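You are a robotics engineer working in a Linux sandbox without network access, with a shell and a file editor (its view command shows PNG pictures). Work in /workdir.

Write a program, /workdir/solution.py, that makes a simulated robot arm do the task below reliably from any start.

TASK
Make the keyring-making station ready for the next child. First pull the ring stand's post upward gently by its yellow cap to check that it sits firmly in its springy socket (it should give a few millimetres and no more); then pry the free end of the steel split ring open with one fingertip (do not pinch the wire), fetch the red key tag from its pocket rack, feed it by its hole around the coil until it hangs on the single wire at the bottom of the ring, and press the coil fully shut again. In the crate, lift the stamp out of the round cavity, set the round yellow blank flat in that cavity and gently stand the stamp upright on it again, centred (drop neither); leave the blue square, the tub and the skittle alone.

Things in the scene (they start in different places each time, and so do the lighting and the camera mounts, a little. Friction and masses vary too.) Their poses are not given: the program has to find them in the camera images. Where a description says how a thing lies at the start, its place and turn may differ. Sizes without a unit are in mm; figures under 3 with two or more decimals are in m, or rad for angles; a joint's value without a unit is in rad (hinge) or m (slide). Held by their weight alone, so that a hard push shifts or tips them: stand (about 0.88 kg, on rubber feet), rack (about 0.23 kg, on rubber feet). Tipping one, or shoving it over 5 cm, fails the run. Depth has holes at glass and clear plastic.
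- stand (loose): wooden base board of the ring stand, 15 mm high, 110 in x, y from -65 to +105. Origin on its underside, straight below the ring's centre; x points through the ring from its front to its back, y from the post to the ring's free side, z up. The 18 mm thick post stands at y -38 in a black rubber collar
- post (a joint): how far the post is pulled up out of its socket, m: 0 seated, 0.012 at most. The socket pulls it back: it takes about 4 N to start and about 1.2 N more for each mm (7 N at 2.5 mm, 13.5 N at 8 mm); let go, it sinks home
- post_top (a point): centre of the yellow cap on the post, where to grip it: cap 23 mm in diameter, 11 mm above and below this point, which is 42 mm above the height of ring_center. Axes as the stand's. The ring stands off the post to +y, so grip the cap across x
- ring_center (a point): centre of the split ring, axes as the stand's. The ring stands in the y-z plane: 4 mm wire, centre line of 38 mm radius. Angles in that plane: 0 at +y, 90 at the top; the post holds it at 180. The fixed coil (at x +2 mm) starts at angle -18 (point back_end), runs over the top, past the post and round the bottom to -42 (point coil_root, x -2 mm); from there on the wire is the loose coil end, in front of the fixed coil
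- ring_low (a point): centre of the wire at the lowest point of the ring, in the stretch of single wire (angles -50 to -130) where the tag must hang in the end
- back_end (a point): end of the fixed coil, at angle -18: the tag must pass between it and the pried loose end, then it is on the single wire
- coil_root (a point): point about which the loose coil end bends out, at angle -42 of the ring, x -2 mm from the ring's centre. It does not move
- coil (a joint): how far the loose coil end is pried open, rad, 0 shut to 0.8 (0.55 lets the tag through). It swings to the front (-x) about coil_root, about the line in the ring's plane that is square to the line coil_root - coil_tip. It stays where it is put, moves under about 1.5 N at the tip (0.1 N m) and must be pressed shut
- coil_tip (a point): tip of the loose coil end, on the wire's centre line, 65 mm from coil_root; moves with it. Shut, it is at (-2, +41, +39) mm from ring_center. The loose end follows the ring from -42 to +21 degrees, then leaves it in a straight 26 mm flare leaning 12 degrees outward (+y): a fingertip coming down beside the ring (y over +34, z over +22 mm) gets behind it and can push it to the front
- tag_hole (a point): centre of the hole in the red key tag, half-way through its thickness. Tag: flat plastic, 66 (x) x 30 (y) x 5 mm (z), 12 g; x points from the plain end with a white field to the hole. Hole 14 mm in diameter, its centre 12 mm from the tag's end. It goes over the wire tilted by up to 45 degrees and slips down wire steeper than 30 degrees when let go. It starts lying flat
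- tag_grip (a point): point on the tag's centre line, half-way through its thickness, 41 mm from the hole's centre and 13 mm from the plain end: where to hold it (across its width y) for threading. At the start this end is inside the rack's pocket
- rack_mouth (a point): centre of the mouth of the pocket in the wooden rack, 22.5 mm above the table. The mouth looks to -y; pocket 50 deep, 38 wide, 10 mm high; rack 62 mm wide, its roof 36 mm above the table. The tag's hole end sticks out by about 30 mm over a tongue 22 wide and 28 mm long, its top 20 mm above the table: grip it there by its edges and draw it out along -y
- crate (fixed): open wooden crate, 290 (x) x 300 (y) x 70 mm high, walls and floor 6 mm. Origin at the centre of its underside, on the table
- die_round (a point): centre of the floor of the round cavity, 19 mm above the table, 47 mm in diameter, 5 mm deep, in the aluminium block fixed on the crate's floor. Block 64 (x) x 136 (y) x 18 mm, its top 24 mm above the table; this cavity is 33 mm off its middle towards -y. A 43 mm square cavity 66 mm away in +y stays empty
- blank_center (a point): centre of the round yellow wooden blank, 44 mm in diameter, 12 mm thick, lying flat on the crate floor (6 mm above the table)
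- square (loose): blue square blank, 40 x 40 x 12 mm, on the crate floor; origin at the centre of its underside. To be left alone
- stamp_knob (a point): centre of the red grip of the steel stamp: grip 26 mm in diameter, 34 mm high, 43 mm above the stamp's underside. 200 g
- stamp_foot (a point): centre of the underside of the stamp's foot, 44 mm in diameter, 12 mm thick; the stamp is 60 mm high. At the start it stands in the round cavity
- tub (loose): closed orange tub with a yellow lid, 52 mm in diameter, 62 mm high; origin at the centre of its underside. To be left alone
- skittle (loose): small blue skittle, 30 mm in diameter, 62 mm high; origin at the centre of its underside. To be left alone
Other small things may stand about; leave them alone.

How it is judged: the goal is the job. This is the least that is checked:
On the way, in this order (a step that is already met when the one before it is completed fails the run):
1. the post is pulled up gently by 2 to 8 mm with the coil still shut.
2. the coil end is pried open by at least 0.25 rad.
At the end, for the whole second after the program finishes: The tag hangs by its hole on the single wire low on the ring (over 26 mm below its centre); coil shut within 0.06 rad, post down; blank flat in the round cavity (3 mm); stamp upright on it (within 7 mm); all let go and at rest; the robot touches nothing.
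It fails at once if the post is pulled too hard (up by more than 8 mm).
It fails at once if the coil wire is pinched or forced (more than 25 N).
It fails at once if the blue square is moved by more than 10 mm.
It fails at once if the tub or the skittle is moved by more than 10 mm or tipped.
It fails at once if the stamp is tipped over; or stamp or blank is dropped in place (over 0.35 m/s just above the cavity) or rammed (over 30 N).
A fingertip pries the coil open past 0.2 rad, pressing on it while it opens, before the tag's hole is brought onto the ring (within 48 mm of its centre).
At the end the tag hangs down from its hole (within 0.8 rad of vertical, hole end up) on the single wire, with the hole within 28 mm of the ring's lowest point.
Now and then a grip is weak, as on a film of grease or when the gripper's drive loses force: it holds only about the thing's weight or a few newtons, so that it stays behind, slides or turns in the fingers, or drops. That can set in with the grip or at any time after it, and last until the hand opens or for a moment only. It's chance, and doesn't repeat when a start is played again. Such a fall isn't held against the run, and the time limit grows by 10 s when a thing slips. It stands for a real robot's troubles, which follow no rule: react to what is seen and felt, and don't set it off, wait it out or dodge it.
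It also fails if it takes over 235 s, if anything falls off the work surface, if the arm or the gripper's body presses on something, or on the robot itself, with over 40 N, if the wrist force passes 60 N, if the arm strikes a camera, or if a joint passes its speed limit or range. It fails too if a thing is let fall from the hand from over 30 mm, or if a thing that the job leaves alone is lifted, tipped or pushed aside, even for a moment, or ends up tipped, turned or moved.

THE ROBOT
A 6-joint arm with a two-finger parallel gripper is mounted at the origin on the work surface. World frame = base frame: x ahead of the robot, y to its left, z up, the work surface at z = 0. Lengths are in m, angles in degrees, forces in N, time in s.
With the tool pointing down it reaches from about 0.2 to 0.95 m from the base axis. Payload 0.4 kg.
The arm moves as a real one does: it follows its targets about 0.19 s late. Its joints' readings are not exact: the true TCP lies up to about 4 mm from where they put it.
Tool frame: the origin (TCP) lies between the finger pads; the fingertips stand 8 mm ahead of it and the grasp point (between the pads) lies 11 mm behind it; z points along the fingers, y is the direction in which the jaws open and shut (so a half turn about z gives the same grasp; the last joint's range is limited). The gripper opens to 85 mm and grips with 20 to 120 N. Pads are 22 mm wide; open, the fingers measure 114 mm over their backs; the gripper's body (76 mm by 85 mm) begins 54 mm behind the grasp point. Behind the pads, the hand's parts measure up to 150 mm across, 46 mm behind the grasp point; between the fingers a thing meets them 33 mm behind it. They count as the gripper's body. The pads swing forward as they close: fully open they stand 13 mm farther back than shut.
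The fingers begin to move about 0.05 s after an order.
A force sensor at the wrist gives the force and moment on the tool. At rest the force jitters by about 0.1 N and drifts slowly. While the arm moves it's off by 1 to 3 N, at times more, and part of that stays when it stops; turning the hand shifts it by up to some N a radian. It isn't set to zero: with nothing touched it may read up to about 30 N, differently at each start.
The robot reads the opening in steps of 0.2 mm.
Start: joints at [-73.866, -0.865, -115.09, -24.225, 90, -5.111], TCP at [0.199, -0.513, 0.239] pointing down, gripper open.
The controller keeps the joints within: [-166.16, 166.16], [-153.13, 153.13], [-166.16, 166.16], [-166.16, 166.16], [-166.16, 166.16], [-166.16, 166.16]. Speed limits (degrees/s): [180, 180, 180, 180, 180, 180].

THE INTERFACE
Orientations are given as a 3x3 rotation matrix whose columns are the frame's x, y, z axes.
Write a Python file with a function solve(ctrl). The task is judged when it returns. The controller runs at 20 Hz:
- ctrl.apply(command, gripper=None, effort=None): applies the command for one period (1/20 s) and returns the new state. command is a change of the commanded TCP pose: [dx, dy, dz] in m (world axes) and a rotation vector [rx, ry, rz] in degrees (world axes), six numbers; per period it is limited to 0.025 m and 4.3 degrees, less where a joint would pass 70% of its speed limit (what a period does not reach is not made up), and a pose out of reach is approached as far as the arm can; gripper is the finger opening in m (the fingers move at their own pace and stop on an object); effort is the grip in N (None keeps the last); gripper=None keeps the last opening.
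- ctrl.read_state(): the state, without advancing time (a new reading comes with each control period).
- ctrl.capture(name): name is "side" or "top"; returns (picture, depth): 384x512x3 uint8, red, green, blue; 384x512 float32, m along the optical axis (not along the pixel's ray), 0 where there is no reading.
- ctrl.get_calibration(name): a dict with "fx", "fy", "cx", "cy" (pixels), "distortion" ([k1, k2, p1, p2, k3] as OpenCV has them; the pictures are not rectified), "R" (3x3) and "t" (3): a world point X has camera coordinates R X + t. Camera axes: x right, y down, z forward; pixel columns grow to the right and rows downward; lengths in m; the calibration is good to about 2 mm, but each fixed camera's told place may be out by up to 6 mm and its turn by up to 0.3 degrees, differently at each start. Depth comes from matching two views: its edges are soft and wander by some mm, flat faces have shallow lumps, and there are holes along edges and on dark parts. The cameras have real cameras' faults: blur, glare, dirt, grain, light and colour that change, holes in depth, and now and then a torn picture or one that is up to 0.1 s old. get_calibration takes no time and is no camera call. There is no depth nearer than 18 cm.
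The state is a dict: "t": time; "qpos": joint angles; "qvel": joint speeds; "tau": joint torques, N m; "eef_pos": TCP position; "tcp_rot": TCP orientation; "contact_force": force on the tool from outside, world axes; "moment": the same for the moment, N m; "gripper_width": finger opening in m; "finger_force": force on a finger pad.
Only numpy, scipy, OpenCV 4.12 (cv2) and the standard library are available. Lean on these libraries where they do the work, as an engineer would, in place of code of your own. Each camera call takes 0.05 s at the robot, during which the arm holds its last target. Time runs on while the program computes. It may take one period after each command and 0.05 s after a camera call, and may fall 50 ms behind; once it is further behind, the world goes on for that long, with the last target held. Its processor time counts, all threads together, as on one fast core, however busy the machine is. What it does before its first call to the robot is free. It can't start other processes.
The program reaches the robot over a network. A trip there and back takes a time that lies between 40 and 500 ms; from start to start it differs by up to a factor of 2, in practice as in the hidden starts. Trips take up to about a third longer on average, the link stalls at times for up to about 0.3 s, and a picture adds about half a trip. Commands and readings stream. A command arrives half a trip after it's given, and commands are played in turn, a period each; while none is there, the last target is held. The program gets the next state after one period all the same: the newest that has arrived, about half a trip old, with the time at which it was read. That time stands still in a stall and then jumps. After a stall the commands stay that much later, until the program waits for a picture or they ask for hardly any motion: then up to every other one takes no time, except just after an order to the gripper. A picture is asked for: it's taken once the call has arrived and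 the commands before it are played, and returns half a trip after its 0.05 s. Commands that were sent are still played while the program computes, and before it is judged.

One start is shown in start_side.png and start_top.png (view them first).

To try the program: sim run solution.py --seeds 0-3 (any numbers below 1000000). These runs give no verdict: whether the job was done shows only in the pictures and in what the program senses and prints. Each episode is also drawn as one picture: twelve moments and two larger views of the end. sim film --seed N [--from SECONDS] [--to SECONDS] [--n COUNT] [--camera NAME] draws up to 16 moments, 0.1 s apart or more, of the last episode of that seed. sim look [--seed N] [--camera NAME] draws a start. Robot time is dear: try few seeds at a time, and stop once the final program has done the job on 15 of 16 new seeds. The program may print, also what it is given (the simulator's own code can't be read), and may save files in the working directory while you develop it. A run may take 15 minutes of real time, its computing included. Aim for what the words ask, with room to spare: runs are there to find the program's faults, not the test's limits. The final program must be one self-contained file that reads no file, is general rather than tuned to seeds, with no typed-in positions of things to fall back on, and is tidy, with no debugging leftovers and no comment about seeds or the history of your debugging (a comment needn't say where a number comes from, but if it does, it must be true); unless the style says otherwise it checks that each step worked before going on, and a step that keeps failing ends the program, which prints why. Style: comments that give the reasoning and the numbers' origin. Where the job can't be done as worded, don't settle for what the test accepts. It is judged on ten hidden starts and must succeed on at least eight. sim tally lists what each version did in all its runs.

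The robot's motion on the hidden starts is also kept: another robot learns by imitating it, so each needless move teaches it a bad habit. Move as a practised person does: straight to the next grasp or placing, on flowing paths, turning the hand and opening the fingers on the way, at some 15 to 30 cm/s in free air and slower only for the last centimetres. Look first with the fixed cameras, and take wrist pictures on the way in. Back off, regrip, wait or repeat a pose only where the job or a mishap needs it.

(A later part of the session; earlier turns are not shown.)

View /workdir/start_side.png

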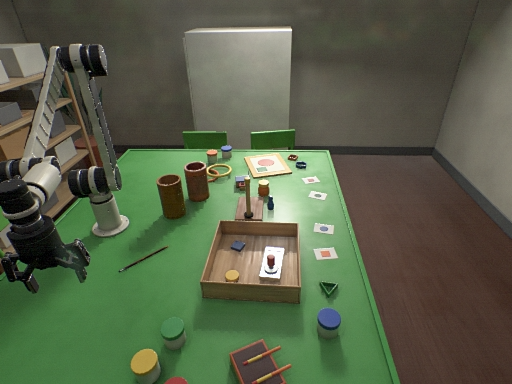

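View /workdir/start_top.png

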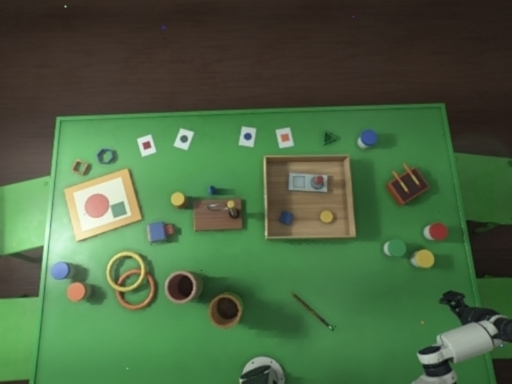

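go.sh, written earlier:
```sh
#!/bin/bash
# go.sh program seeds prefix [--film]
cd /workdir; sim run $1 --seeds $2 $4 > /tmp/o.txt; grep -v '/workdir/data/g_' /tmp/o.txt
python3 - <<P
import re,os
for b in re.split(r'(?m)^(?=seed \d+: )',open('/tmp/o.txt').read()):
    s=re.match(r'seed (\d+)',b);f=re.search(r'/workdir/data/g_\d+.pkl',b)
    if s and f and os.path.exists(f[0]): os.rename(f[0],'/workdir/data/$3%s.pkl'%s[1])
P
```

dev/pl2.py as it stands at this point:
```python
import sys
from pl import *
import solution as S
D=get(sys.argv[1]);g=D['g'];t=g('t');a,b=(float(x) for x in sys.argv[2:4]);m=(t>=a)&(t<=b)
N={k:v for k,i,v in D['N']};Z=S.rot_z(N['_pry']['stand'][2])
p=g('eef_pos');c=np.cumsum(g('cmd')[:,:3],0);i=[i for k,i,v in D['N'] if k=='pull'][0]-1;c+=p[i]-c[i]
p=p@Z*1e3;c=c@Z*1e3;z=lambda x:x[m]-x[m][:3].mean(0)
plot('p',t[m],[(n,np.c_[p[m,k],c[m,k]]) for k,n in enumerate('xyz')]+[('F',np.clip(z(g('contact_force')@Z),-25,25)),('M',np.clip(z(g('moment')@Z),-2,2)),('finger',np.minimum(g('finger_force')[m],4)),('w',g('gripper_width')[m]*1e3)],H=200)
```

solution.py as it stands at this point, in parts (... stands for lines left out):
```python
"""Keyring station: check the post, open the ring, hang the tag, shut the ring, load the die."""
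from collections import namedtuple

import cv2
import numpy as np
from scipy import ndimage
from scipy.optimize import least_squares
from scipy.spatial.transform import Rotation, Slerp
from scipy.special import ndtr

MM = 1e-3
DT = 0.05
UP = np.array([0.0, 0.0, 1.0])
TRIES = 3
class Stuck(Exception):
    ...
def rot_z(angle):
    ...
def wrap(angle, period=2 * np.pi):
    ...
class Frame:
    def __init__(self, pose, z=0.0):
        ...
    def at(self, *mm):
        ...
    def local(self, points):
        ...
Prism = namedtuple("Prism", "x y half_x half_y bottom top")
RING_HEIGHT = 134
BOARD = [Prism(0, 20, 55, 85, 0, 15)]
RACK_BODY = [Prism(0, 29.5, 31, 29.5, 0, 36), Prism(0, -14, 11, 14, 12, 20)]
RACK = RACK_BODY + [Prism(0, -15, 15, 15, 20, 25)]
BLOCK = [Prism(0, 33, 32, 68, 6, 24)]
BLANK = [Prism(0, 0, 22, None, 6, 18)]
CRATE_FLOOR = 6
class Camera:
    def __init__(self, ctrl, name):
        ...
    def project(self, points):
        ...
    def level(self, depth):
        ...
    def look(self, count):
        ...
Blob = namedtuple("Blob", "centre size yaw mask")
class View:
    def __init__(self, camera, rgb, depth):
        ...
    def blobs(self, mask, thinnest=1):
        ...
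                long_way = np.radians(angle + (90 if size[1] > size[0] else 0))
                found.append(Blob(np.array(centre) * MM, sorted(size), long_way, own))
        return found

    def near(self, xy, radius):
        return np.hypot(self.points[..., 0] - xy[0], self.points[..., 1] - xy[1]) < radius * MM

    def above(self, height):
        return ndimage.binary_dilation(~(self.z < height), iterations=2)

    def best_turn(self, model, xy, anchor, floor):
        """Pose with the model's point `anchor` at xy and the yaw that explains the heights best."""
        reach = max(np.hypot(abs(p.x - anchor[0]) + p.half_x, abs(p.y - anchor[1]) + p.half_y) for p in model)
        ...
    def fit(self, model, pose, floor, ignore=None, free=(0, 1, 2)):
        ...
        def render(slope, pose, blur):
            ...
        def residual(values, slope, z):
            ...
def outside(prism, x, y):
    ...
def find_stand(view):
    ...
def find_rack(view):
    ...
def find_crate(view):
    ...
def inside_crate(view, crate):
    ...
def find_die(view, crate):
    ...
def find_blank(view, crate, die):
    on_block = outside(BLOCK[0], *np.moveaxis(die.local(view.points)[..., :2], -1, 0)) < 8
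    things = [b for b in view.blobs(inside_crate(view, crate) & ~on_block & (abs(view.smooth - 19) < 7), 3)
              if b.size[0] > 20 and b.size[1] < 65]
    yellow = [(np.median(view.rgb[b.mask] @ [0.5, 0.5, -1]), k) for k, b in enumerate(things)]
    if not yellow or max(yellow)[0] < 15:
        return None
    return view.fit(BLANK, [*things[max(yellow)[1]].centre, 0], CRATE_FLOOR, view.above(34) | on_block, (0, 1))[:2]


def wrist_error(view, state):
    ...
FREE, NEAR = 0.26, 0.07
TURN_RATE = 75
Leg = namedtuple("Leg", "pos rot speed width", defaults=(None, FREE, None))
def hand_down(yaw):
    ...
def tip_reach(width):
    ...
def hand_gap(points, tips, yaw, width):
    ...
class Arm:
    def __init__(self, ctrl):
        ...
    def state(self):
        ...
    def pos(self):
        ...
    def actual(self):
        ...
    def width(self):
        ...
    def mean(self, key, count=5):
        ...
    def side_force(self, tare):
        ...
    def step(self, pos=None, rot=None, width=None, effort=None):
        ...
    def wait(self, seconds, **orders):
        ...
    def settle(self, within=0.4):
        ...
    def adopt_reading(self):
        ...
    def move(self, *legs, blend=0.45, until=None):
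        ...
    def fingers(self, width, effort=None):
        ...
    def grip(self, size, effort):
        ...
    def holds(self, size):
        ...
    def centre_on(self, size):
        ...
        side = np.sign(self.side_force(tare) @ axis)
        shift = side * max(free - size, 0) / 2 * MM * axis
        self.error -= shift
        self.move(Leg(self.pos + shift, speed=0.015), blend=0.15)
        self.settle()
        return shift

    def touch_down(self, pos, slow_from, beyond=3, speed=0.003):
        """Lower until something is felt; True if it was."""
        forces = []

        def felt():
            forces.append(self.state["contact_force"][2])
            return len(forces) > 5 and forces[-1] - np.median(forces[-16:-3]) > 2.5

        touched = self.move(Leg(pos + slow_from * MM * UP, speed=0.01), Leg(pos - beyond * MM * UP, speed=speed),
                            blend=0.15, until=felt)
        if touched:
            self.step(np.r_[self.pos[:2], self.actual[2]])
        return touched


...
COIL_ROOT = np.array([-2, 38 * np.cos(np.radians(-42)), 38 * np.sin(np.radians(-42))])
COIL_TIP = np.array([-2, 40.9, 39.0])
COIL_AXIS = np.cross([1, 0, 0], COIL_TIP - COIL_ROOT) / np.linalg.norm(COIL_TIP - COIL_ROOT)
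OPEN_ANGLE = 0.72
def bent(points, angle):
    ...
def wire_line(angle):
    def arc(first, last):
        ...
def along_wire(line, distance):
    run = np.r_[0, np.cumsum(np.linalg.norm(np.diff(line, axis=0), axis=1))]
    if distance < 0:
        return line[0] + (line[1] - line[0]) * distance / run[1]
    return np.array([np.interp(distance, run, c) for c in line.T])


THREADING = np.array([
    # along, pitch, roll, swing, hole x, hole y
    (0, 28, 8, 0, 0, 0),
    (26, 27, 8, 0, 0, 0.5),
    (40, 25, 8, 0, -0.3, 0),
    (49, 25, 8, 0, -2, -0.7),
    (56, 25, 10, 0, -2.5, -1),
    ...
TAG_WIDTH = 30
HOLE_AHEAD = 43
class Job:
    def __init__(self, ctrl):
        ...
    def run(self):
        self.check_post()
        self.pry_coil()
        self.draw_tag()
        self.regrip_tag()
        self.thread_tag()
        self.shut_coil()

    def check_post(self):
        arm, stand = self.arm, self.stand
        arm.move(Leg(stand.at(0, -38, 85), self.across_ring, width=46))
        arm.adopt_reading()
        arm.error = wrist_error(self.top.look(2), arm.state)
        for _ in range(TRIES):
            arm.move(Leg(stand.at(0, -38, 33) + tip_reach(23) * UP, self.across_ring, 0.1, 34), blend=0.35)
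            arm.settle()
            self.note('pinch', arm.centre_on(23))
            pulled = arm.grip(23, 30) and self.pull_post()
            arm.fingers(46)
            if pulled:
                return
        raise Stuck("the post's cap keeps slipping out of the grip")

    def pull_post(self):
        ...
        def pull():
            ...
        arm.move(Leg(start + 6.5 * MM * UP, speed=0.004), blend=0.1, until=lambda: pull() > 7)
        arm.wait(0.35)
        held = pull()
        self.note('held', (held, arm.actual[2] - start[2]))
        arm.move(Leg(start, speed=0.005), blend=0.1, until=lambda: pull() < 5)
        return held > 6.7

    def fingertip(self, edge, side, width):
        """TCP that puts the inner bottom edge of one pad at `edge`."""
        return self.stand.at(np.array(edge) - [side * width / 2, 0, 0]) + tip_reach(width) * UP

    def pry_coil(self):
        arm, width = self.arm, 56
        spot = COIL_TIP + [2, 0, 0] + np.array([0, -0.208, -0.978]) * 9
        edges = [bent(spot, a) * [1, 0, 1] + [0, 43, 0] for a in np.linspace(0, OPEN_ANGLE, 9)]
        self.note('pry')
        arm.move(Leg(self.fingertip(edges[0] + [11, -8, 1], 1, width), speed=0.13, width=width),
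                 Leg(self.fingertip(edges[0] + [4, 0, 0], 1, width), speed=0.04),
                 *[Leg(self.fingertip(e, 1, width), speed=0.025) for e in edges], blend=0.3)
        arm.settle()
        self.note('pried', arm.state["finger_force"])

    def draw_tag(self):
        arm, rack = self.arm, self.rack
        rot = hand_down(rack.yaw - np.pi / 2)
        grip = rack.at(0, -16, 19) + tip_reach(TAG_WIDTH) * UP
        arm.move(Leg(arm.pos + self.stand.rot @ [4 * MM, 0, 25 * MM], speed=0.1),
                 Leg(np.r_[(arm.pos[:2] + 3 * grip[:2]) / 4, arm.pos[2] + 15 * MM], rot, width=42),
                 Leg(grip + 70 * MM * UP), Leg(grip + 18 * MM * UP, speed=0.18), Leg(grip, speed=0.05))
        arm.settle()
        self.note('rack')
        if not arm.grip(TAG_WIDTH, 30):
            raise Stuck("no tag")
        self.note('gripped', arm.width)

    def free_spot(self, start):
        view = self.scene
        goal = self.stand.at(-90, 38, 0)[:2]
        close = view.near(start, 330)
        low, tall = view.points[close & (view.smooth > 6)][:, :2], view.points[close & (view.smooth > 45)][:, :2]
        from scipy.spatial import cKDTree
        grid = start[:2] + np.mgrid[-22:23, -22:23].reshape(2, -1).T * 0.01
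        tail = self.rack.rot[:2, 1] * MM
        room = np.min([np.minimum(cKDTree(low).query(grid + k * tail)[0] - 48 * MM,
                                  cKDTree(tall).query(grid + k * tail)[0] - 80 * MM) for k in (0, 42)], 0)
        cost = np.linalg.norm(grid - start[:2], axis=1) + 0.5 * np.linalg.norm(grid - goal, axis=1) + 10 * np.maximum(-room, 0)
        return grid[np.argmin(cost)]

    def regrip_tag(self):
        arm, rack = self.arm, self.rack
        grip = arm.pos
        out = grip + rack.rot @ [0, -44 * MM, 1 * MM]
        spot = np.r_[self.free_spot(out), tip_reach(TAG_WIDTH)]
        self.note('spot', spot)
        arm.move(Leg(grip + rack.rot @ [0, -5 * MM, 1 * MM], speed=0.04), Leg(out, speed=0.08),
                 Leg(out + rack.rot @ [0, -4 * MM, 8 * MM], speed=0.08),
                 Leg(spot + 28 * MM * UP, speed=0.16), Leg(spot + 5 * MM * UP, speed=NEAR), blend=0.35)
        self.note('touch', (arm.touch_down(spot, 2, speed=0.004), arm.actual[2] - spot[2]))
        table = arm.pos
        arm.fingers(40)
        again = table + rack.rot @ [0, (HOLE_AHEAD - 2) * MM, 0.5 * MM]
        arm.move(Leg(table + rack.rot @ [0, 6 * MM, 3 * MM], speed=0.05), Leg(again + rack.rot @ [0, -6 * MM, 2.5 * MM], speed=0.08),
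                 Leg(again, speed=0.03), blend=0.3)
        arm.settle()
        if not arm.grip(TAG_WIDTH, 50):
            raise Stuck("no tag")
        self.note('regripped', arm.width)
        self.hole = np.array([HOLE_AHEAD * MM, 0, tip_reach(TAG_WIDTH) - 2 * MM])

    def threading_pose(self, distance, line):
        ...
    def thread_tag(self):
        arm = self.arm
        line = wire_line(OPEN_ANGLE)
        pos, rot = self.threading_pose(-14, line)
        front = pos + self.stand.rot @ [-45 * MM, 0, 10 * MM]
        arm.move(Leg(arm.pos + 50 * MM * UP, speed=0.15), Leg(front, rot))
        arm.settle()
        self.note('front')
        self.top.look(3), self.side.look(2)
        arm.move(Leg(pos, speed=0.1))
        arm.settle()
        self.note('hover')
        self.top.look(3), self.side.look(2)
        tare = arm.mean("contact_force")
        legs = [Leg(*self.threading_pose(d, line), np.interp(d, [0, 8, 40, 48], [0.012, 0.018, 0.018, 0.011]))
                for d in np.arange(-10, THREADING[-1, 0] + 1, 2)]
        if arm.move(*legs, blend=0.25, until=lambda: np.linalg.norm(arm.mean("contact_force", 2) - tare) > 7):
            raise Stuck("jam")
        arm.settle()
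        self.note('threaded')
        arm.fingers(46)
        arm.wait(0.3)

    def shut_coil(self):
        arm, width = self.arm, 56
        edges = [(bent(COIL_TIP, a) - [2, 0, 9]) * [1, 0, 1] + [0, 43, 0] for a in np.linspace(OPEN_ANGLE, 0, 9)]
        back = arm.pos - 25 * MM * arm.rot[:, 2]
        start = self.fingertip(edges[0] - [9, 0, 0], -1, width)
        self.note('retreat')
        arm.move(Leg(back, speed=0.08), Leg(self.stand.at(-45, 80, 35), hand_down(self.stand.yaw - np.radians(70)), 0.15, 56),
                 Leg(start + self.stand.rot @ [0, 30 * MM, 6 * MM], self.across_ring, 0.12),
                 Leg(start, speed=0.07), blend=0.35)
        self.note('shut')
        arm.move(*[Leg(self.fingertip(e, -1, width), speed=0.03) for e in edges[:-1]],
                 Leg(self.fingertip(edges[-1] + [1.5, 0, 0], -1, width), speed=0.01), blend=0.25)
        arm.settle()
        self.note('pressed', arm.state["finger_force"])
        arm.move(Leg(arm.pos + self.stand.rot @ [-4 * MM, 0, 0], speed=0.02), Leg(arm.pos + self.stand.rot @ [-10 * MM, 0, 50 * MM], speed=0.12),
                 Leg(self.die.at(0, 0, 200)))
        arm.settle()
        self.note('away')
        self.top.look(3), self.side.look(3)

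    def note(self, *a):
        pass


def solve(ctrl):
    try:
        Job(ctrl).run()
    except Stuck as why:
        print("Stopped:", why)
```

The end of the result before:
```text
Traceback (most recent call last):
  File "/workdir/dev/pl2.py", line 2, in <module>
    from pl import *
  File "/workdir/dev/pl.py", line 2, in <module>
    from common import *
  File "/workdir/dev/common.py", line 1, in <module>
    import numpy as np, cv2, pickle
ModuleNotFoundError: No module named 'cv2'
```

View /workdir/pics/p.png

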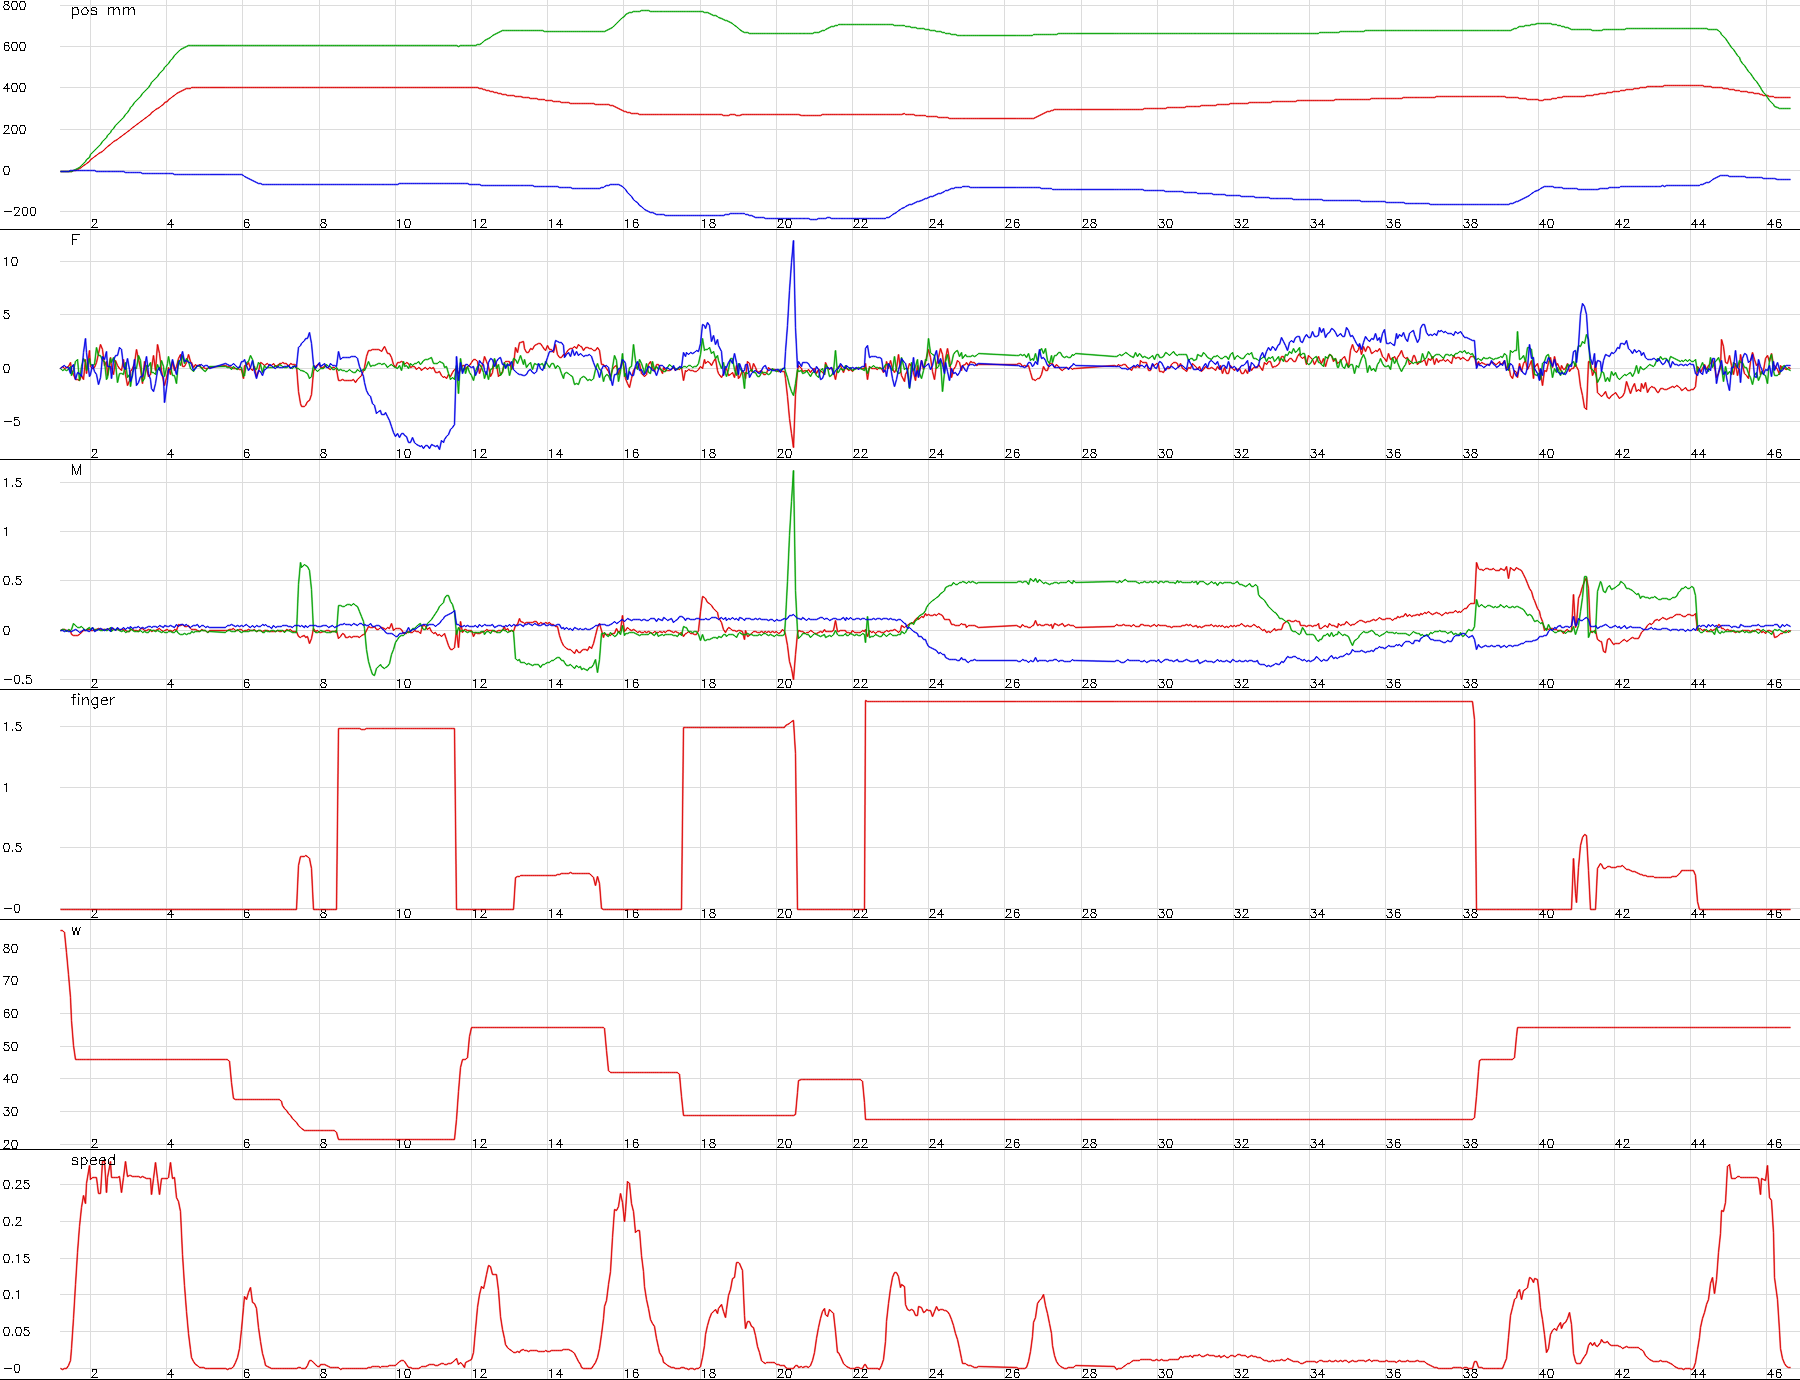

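```bash
cd /workdir/dev; sed -i 's/^import sys$/import sys;sys.path.insert(0,"\/workdir")/' pl2.py; python3 pl2.py r1 6.8 11.9 && cp ../pics/p.png ../pics/p1.png; python3 pl2.py r1 11.9 15.6
```

View /workdir/pics/p1.png

View /workdir/pics/p.png

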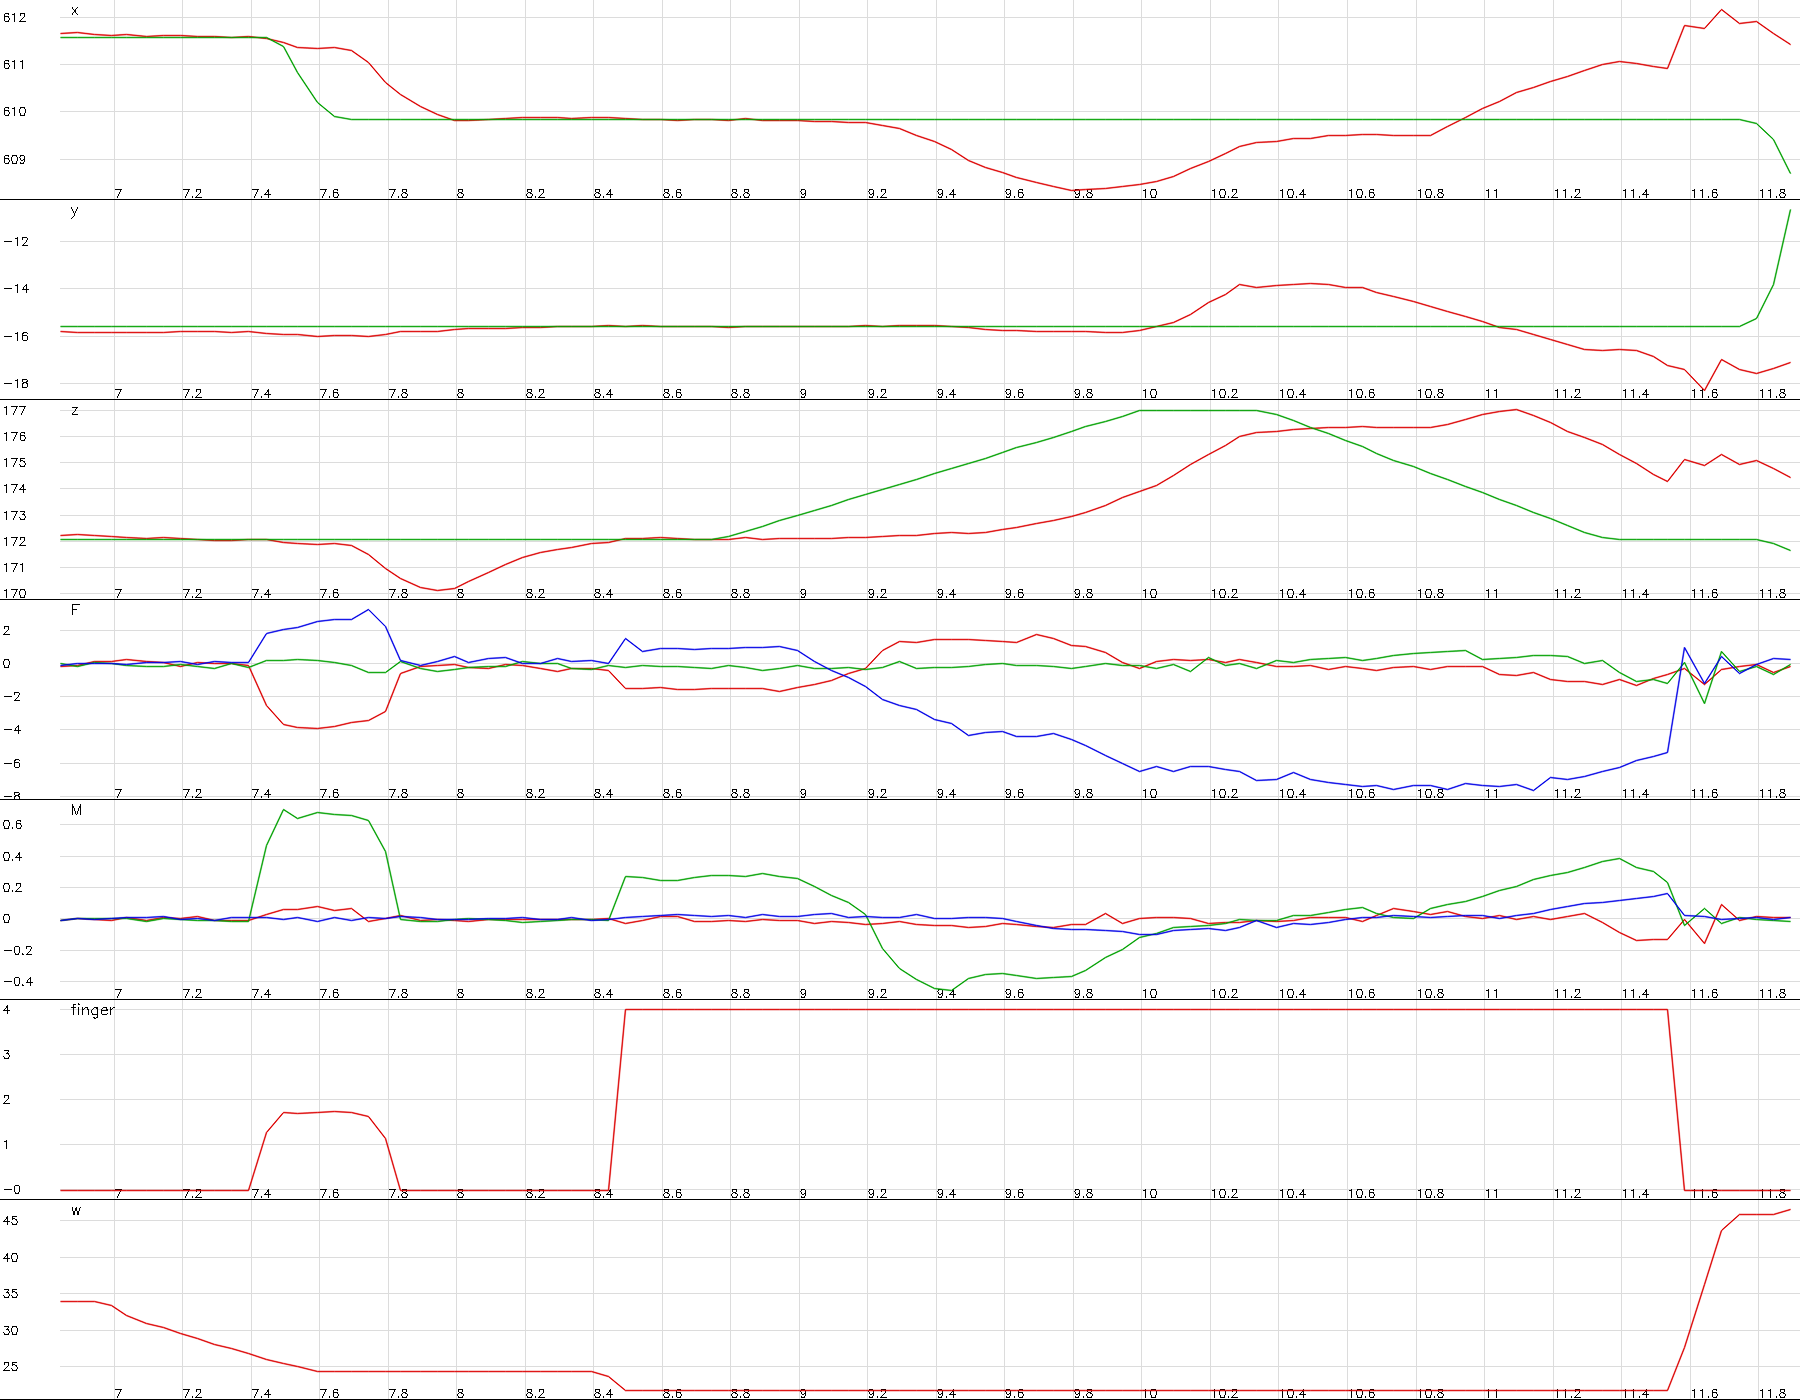

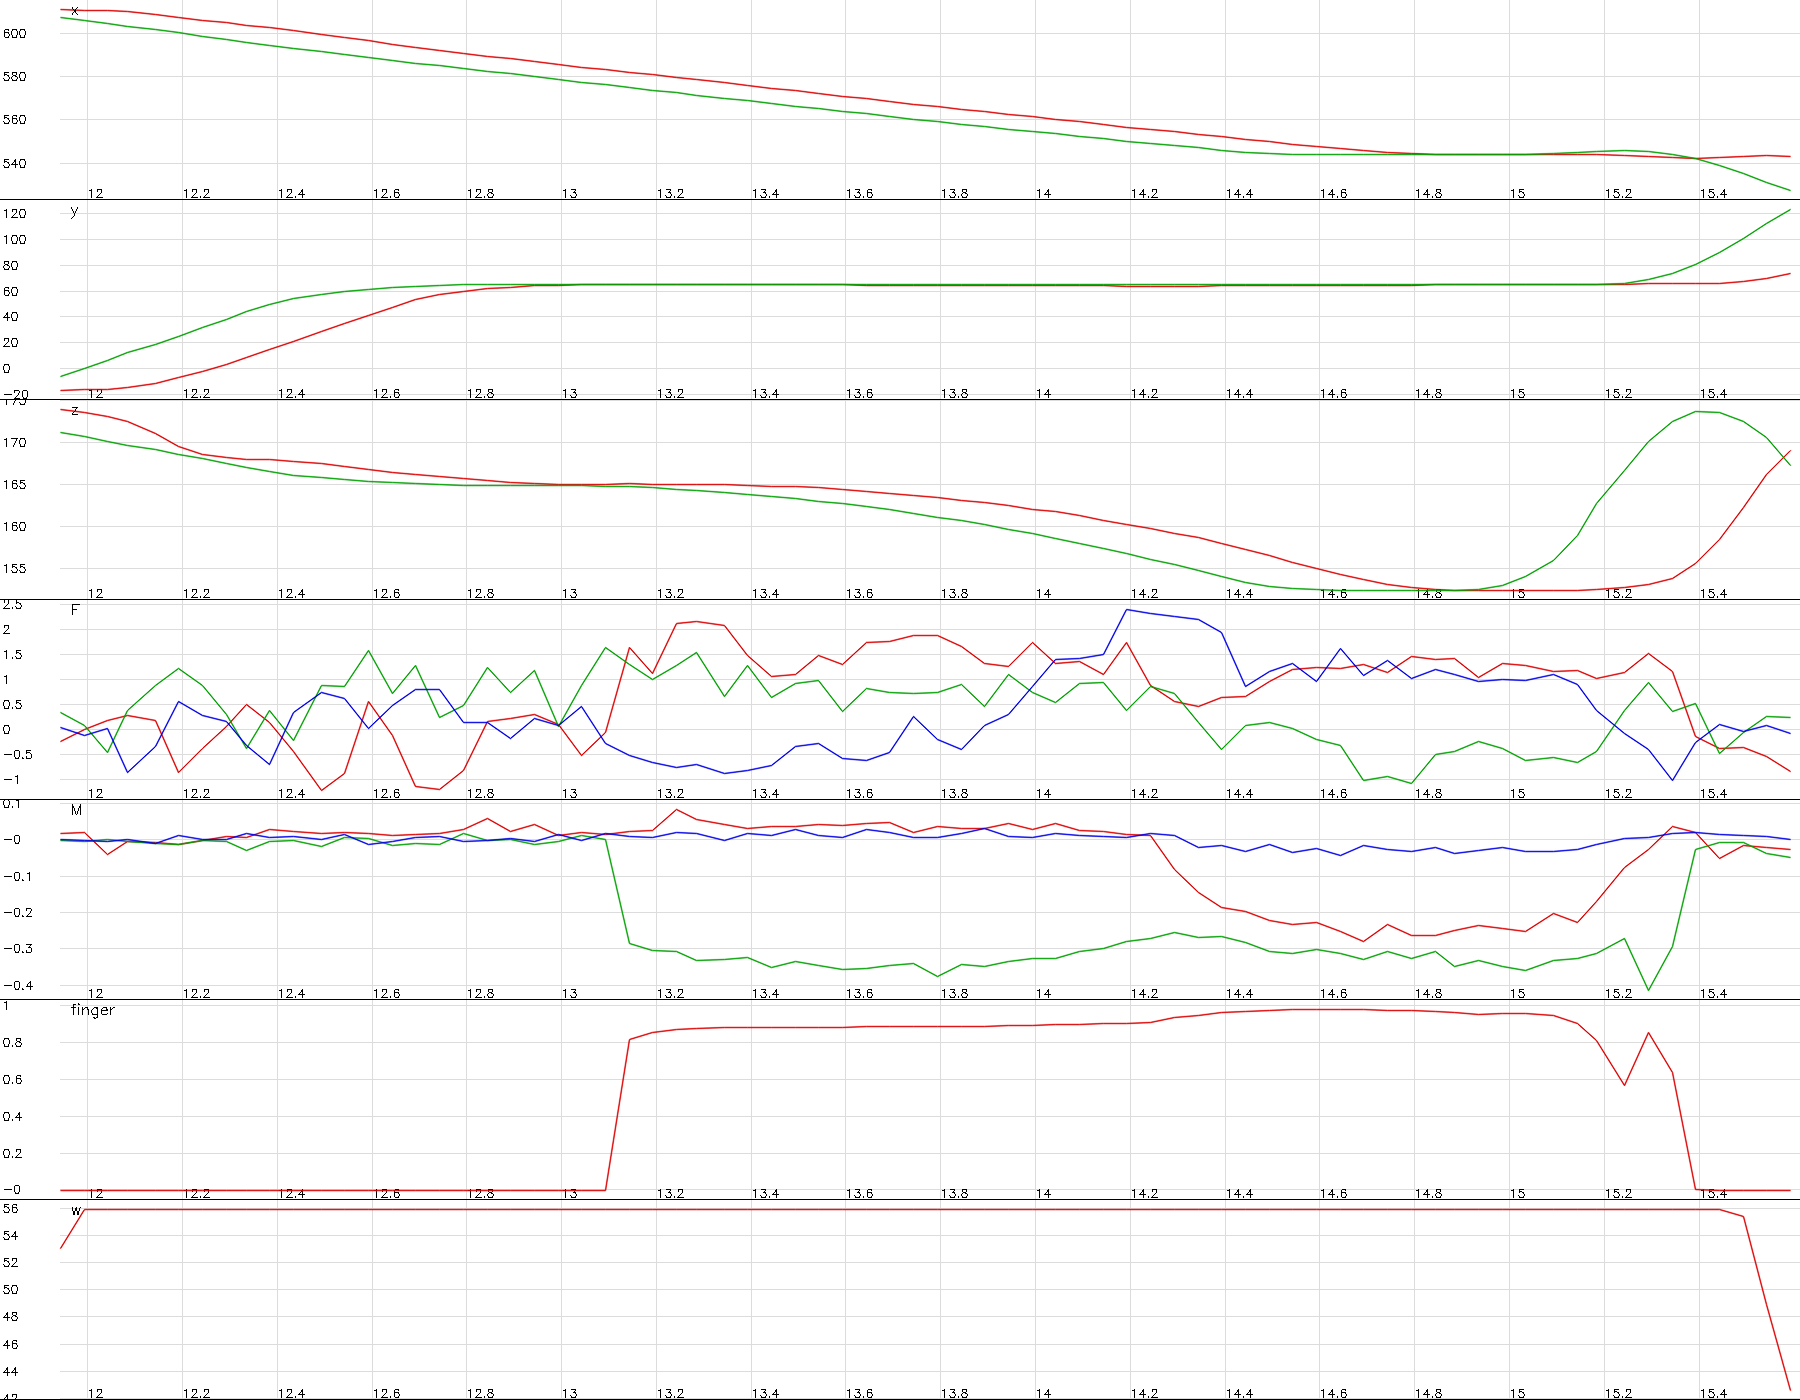

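```bash
cd /workdir; python3 - <<'E'
s=open('solution.py').read()
def rep(a,b,new):
    global s
    i=s.index(a);j=s.index(b,i) if b else len(s);s=s[:i]+new+s[j:]
def sub(a,b):
    global s
    assert s.count(a)==1,(a,s.count(a));s=s.replace(a,b)
sub('from scipy.spatial.transform','from scipy.spatial import cKDTree\nfrom scipy.spatial.transform')
sub('        from scipy.spatial import cKDTree\n','')
sub('''    return view.fit(BLANK, [*things[max(yellow)[1]].centre, 0], CRATE_FLOOR, view.above(34) | on_block, (0, 1))[:2]
''','''    by_depth = view.fit(BLANK, [*things[max(yellow)[1]].centre, 0], CRATE_FLOOR, view.above(34) | on_block, (0, 1))[:2]
    flat = view.on_plane(Frame([*by_depth, 0], 16 * MM))
    radius = np.linalg.norm(flat, axis=-1)
    wood, paint = np.median(view.rgb[(radius > 32) & (radius < 40)], 0), np.median(view.rgb[radius < 12], 0)
    tint = paint - wood * (paint @ wood) / (wood @ wood)
    xy, signal = flat[radius < 40], view.rgb[radius < 40] @ tint / (paint @ tint)
    shift = least_squares(lambda p: p[2] + p[3] * ndtr((23 - np.linalg.norm(xy - p[:2], axis=1)) / 12) - signal,
                          [0, 0, 0, 1], loss="soft_l1", f_scale=0.1).x[:2]
    return by_depth + np.clip(shift, -4, 4) / 2 * MM
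''')
sub('''    def above(self, height):''','''    def on_plane(self, frame):
        eye, rays = frame.local(self.camera.centre), self.camera.rays @ frame.rot
        return eye[:2] - rays[..., :2] * eye[2] / rays[..., 2:]

    def above(self, height):''')
rep('    def touch_down','# ------','''    def touch_down(self, lowest):
        """Lower until something is felt; True if it was."""
        forces = [s["contact_force"][2] for s in self.log[-3:]]
        for _ in range(200):
            z = max(self.pos[2] - 0.3 * MM, self.actual[2] - 1.3 * MM, lowest)
            self.step(np.r_[self.pos[:2], min(z, self.pos[2])])
            forces.append(self.state["contact_force"][2])
            if forces[-1] - np.median(forces[-20:-3]) > 2.8:
                self.step(np.r_[self.pos[:2], self.actual[2]])
                return True
            if self.actual[2] < lowest + 0.2 * MM:
                break
        return False


''')
rep('            pulled = arm.grip','    def fingertip','''            pulled = self.pull_post()
            arm.fingers(46)
            if pulled:
                return
        raise Stuck("the post's cap keeps slipping out of the grip")

    def pull_post(self):
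        arm = self.arm
        start, tare = arm.pos, arm.mean("contact_force", 4)[2]
        if not arm.grip(23, 40):
            return False
        first = len(arm.log)

        def pull():
            return tare - arm.mean("contact_force", 3)[2]

        self.note('pull')
        arm.move(Leg(start + 3.5 * MM * UP, speed=0.005), Leg(start + 6.5 * MM * UP, speed=0.002), blend=0.1,
                 until=lambda: pull() > 6.8)
        arm.wait(0.4)
        arm.move(Leg(start, speed=0.008), blend=0.1, until=lambda: pull() < 3)
        for _ in range(20):
            if pull() < 3.5:
                break
            arm.step()
        held = tare - np.convolve([s["contact_force"][2] for s in arm.log[first:]], np.full(6, 1 / 6), "valid").min()
        self.note('held', (held, max(s['eef_pos'][2] for s in arm.log[first:]) + arm.error[2] - start[2], *(arm.actual - start)[:2]))
        self.stand.origin[:2] += (arm.actual - start)[:2]
        return held > 6.8

''')
sub("[0, 43, 0] for a in np.linspace(0, OPEN","[0, 42.5, 0] for a in np.linspace(0, OPEN")
sub("""        arm.move(Leg(arm.pos + self.stand.rot @ [4 * MM, 0, 25 * MM], speed=0.1),""","""        arm.move(Leg(arm.pos + self.stand.rot @ [5 * MM, 0, 2 * MM], speed=0.025),
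                 Leg(arm.pos + self.stand.rot @ [6 * MM, 5 * MM, 22 * MM], speed=0.12),""")
sub("rack.at(0, -16, 19)","rack.at(0, -16, 18)")
sub("""Leg(spot + 5 * MM * UP, speed=NEAR), blend=0.35)
        self.note('touch', (arm.touch_down(spot, 2, speed=0.004), arm.actual[2] - spot[2]))""","""Leg(spot + 3 * MM * UP, speed=NEAR), blend=0.35)
        arm.settle(1)
        self.note('touch', (arm.touch_down(spot[2] - 3 * MM), arm.actual[2] - spot[2]))""")
rep("        front = pos + self.stand","    def shut_coil","""        front = pos + self.stand.rot @ [-35 * MM, 0, 8 * MM]
        arm.move(Leg(arm.pos + 50 * MM * UP, speed=0.15), Leg(front, rot))
        arm.settle()
        self.note('front')
        view = self.top.look(4)
        moved = find_stand(view)
        self.note('moved', (moved.origin - self.stand.origin)[:2])
        self.stand = moved
        arm.move(Leg(*self.threading_pose(-14, line), speed=0.08))
        arm.settle()
        self.note('hover')
        self.top.look(3)
        self.probe_wire(line)
        tare = arm.mean("contact_force")
        legs = [Leg(*self.threading_pose(d, line), np.interp(d, [0, 8, 40, 48], [0.012, 0.018, 0.018, 0.011]))
                for d in np.arange(self.first, THREADING[-1, 0] + 1, 2)]
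        if arm.move(*legs, blend=0.25, until=lambda: np.linalg.norm(arm.mean("contact_force", 2) - tare) > 7):
            raise Stuck("jam")
        arm.settle()
        self.note('threaded')
        arm.fingers(46)
        arm.move(Leg(arm.pos - 25 * MM * arm.rot[:, 2], speed=0.08))
        self.note('released')
        self.top.look(2)

    first = -10

    def probe_wire(self, line):
        pass

    def probe_cavity(self):
        pass

""")
rep("    def shut_coil","    def note","""    def shut_coil(self):
        arm, width = self.arm, 80
        edges = [(bent(COIL_TIP, a) - [2, 0, 9]) * [1, 0, 1] + [0, 42.5, 0] for a in np.linspace(OPEN_ANGLE, 0, 9)]
        start = self.fingertip(edges[0] - [10, 0, 0], -1, width)
        arm.move(Leg(self.stand.at(-40, 85, 30), hand_down(self.stand.yaw - np.radians(75)), 0.15, width),
                 Leg(start + self.stand.rot @ [0, 30 * MM, 4 * MM], self.across_ring, 0.12),
                 Leg(start, speed=0.07), Leg(self.fingertip(edges[0] - [4, 0, 0], -1, width), speed=0.02),
                 *[Leg(self.fingertip(e, -1, width), speed=0.03) for e in edges[:-1]],
                 Leg(self.fingertip(edges[-1] + [1.5, 0, 0], -1, width), speed=0.01), blend=0.3)
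        arm.settle()
        self.note('pressed', arm.state["finger_force"])

    def plan_crate(self):
        view, cavity = self.scene, self.die.origin[:2]
        solid = view.near(self.crate.origin, 260) & (view.smooth > 13) & (view.z > 13) & (view.z < 110)
        others = solid & ~view.near(self.blank, 29) & ~(view.near(cavity, 30) & (view.z > 28))
        points = view.points[others]
        yaws = self.die.yaw + np.radians(np.arange(-135, 1, 15))
        room = np.array([min(hand_gap(points, np.r_[self.blank, 12.5 * MM], yaw, 60),
                             hand_gap(points[points[:, 2] > 32 * MM], np.r_[cavity, 25.5 * MM], yaw, 54)) for yaw in yaws])
        yaw = yaws[np.argmax(np.minimum(room, 12) - 2 * abs(yaws - self.stand.yaw + np.pi / 2))]
        spots = self.crate.at(np.c_[np.mgrid[-110:111:6, -116:117:6].reshape(2, -1).T, np.zeros(37 * 39)])[:, :2]
        foot_room = cKDTree(view.points[solid][:, :2]).query(spots)[0] / MM - 22
        route = np.linspace(self.blank, cavity, 8)
        best = (np.inf, None)
        for spot, room_here in zip(spots[foot_room > 4], foot_room[foot_room > 4]):
            stamp = np.array([[*spot, 66 * MM]])
            gaps = [room_here, hand_gap(points, np.r_[spot, 39 * MM], yaw, 42),
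                    min(hand_gap(stamp, np.r_[p, 12.5 * MM], yaw, 60) for p in route) - 22]
            cost = np.linalg.norm(spot - cavity) / MM - 15 * min(*gaps, 12)
            best = min(best, (cost, spot), key=lambda b: b[0])
        self.note('plan', (np.degrees(yaw), room.max(), best[0], *self.die.local(np.r_[best[1], 0])[:2]))
        return hand_down(yaw), best[1]

    def load_die(self):
        arm = self.arm
        rot, park = self.plan_crate()
        cavity = self.die.origin[:2]

        def stamp_grip(xy, base):
            return np.r_[xy, (base + 33) * MM + tip_reach(26)]

        def blank_grip(xy, base):
            return np.r_[xy, (base + 6.5) * MM + tip_reach(44)]

        grip = stamp_grip(cavity, 19)
        arm.move(Leg(arm.pos + self.stand.rot @ [-5 * MM, 0, 0], speed=0.025),
                 Leg(arm.pos + self.stand.rot @ [-8 * MM, 0, 50 * MM], speed=0.15),
                 Leg(self.stand.at(-8, -90, 85), width=42), Leg(grip + 75 * MM * UP, rot), Leg(grip + 25 * MM * UP, speed=0.15),
                 Leg(grip, speed=NEAR, width=37))
        arm.settle()
        view = self.top.look(2)
        error = wrist_error(view, arm.state)
        self.note('wrist', error - arm.error)
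        self.note('pinch2', arm.centre_on(26))
        arm.grip(26, 40)
        self.note('stamp', arm.width)
        self.probe_cavity()
        down = stamp_grip(park, 6)
        high = grip[2] + 17 * MM
        arm.move(Leg(grip + 7 * MM * UP, speed=0.025), Leg(np.r_[cavity, high], speed=NEAR), Leg(np.r_[park, high], speed=0.12),
                 Leg(down + 6 * MM * UP, speed=NEAR), blend=0.35)
        arm.settle(1)
        self.note('parked', (arm.touch_down(down[2] - 3 * MM), arm.actual[2] - down[2]))
        arm.fingers(42)
        grip = blank_grip(self.blank, 6)
        arm.move(Leg(np.r_[park, 88 * MM], speed=0.15), Leg(np.r_[self.blank, 88 * MM], width=60), Leg(grip + 15 * MM * UP, speed=0.15),
                 Leg(grip, speed=0.05))
        arm.settle()
        arm.grip(44, 30)
        self.note('blank', arm.width)
        down = blank_grip(cavity, 19)
        high = down[2] + 18 * MM
        arm.move(Leg(np.r_[self.blank, high], speed=0.1), Leg(np.r_[cavity, high], speed=0.18), Leg(down + 7.5 * MM * UP, speed=0.04), blend=0.35)
        arm.settle()
        side, ahead = rot[:, 1] * MM, rot[:, 0] * MM
        for a, b in [(0, 0), (1.8, 0), (-1.8, 0), (0, 1.8), (0, -1.8), (2.2, 2.2), (2.2, -2.2), (-2.2, -2.2), (-2.2, 2.2)]:
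            if a or b:
                arm.move(Leg(arm.pos + 2 * MM * UP, speed=0.01), Leg(down + a * ahead + b * side + 7.5 * MM * UP, speed=0.01), blend=0.2)
                arm.settle()
            self.note('try')
            self.note('seat', (arm.touch_down(down[2] - 3 * MM), arm.actual[2] - down[2]))
            if arm.actual[2] - down[2] < 2 * MM:
                break
        else:
            raise Stuck("the blank does not go into the cavity")
        arm.fingers(54)
        grip = stamp_grip(park, 6)
        arm.move(Leg(np.r_[cavity, 88 * MM], speed=0.15), Leg(np.r_[park, 88 * MM], width=42), Leg(grip + 15 * MM * UP, speed=0.12),
                 Leg(grip, speed=0.05))
        arm.settle()
        arm.grip(26, 40)
        self.note('stamp2', arm.width)
        down = stamp_grip(cavity, 31)
        high = down[2] + 14 * MM
        arm.move(Leg(np.r_[park, high], speed=0.1), Leg(np.r_[cavity, high], speed=0.12), Leg(down + 6 * MM * UP, speed=0.04), blend=0.35)
        arm.settle(1)
        self.note('stood', (arm.touch_down(down[2] - 3 * MM), arm.actual[2] - down[2]))
        arm.fingers(46)
        arm.move(Leg(arm.pos + 50 * MM * UP, speed=0.12), Leg(self.crate.at(-170, 0, 170)))
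        arm.settle(2)
        self.top.look(3)

""")
sub("        self.shut_coil()\n","        self.shut_coil()\n        self.load_die()\n")
sub("""    (56, 25, 10, 0, -2.5, -1),""","""    (56, 25, 10, 0, -2.5, -1),""")
open('solution.py','w').write(s)
E
cat > dev/runp.py <<'E'
import sys;sys.path[:0]=['/workdir/dev','/workdir']
import numpy as np, solution as S, run
from solution import Leg,MM
def feel(self,axes,reach,name):
    arm=self.arm;arm.wait(.5);c=arm.pos;tare=arm.mean('moment');o=[]
    for ax in axes:
        r=[]
        for sg in(1,-1):
            hit=arm.move(Leg(c+sg*reach*MM*ax,speed=.004),blend=.1,until=lambda:-sg*arm.side_force(tare)@ax>.35)
            r.append((arm.actual-c)@ax/MM if hit else np.nan);arm.move(Leg(c,speed=.012),blend=.1);arm.settle()
        o+=r
    self.note(name,o)
def probe_wire(self,line):
    arm=self.arm;tare=arm.mean('contact_force')
    if arm.move(*[Leg(*self.threading_pose(d,line),.014) for d in np.arange(-10,17,2)],blend=.25,until=lambda:np.linalg.norm(arm.mean("contact_force",2)-tare)>5): raise S.Stuck('entry')
    feel(self,arm.rot.T[:2]*[[1],[-1]],9,'wire');self.first=18
def probe_cavity(self):
    arm=self.arm;c=arm.pos;arm.move(Leg(c+2*MM*S.UP,speed=.005),blend=.1);arm.settle();feel(self,[arm.rot[:,0],arm.rot[:,1]],5,'cavity')
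S.Job.probe_wire=probe_wire;S.Job.probe_cavity=probe_cavity
solve=run.solve
E
dev/go.sh dev/runp.py 0,2,3 p
```

```text
seed 0: ran (31.93 s, 0.23 s of it while the program computed)
  peaks (forces smoothed over 0.04 s; joint_speed as a share of its limit): {'wrist_N': 11.65, 'joint_speed': 0.4}
  printed:
    9.1 pinch [-0.0006  0.0002 -0.    ]
    12.0 held [11.3641  0.0022  0.0006 -0.0003]
    15.5 pried 0.9664
    18.3 gripped 28.779
    18.3 spot [0.4774 0.1972 0.0075]
    21.3 touch [1.     0.0008]
    23.3 regripped 27.825
    25.8 moved [-0.0004 -0.0002]
    Stopped: entry
seed 2: ran (30.71 s, 0.29 s of it while the program computed)
  peaks (forces smoothed over 0.04 s; joint_speed as a share of its limit): {'wrist_N': 12.11, 'joint_speed': 0.46}
  printed:
    7.6 pinch [-0.0005  0.0001 -0.    ]
    10.7 held [10.808   0.0029  0.0006 -0.0007]
    14.1 pried 0.9967
    17.1 gripped 28.779
    17.1 spot [0.5238 0.1929 0.0075]
    20.0 touch [1.     0.0008]
    22.3 regripped 27.825
    25.3 moved [-0.0007  0.0006]
    Stopped: entry
seed 3: ran (98.92 s, 0.5 s of it while the program computed)
  peaks (forces smoothed over 0.04 s; joint_speed as a share of its limit): {'wrist_N': 14.17, 'joint_speed': 0.47}
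  printed:
    9.0 pinch [-0.0004 -0.     -0.    ]
    12.5 held [ 9.8477  0.0043  0.0005 -0.0005]
    16.0 pried 0.9601
    18.9 gripped 28.779
    18.9 spot [0.4289 0.2036 0.0075]
    22.2 touch [ 1.     -0.0006]
    24.2 regripped 27.825
    27.5 moved [-0.0009  0.001 ]
    43.1 wire [    nan -0.2726  3.478  -3.1401]
    55.3 pressed 1.4881
    55.3 plan [ -73.1471   16.3362 -105.3674   -2.775   -74.581 ]
    59.2 wrist [-0.     0.001  0.   ]
    62.1 pinch2 [ 0.0003  0.0001 -0.    ]
    62.4 stamp 24.645
    74.1 cavity [ 1.0226 -2.0273  1.2435 -1.6432]
    78.4 parked [1.     0.0002]
    81.6 blank 41.817
    87.1 seat [1. 0.]
    90.1 stamp2 24.645
    94.4 stood [1.     0.0003]
seed 0 drawn, picture: /workdir/pics/film_23_0.png
seed 2 drawn, picture: /workdir/pics/film_23_2.png
seed 3 drawn, picture: /workdir/pics/film_23_3.png
3 run
```

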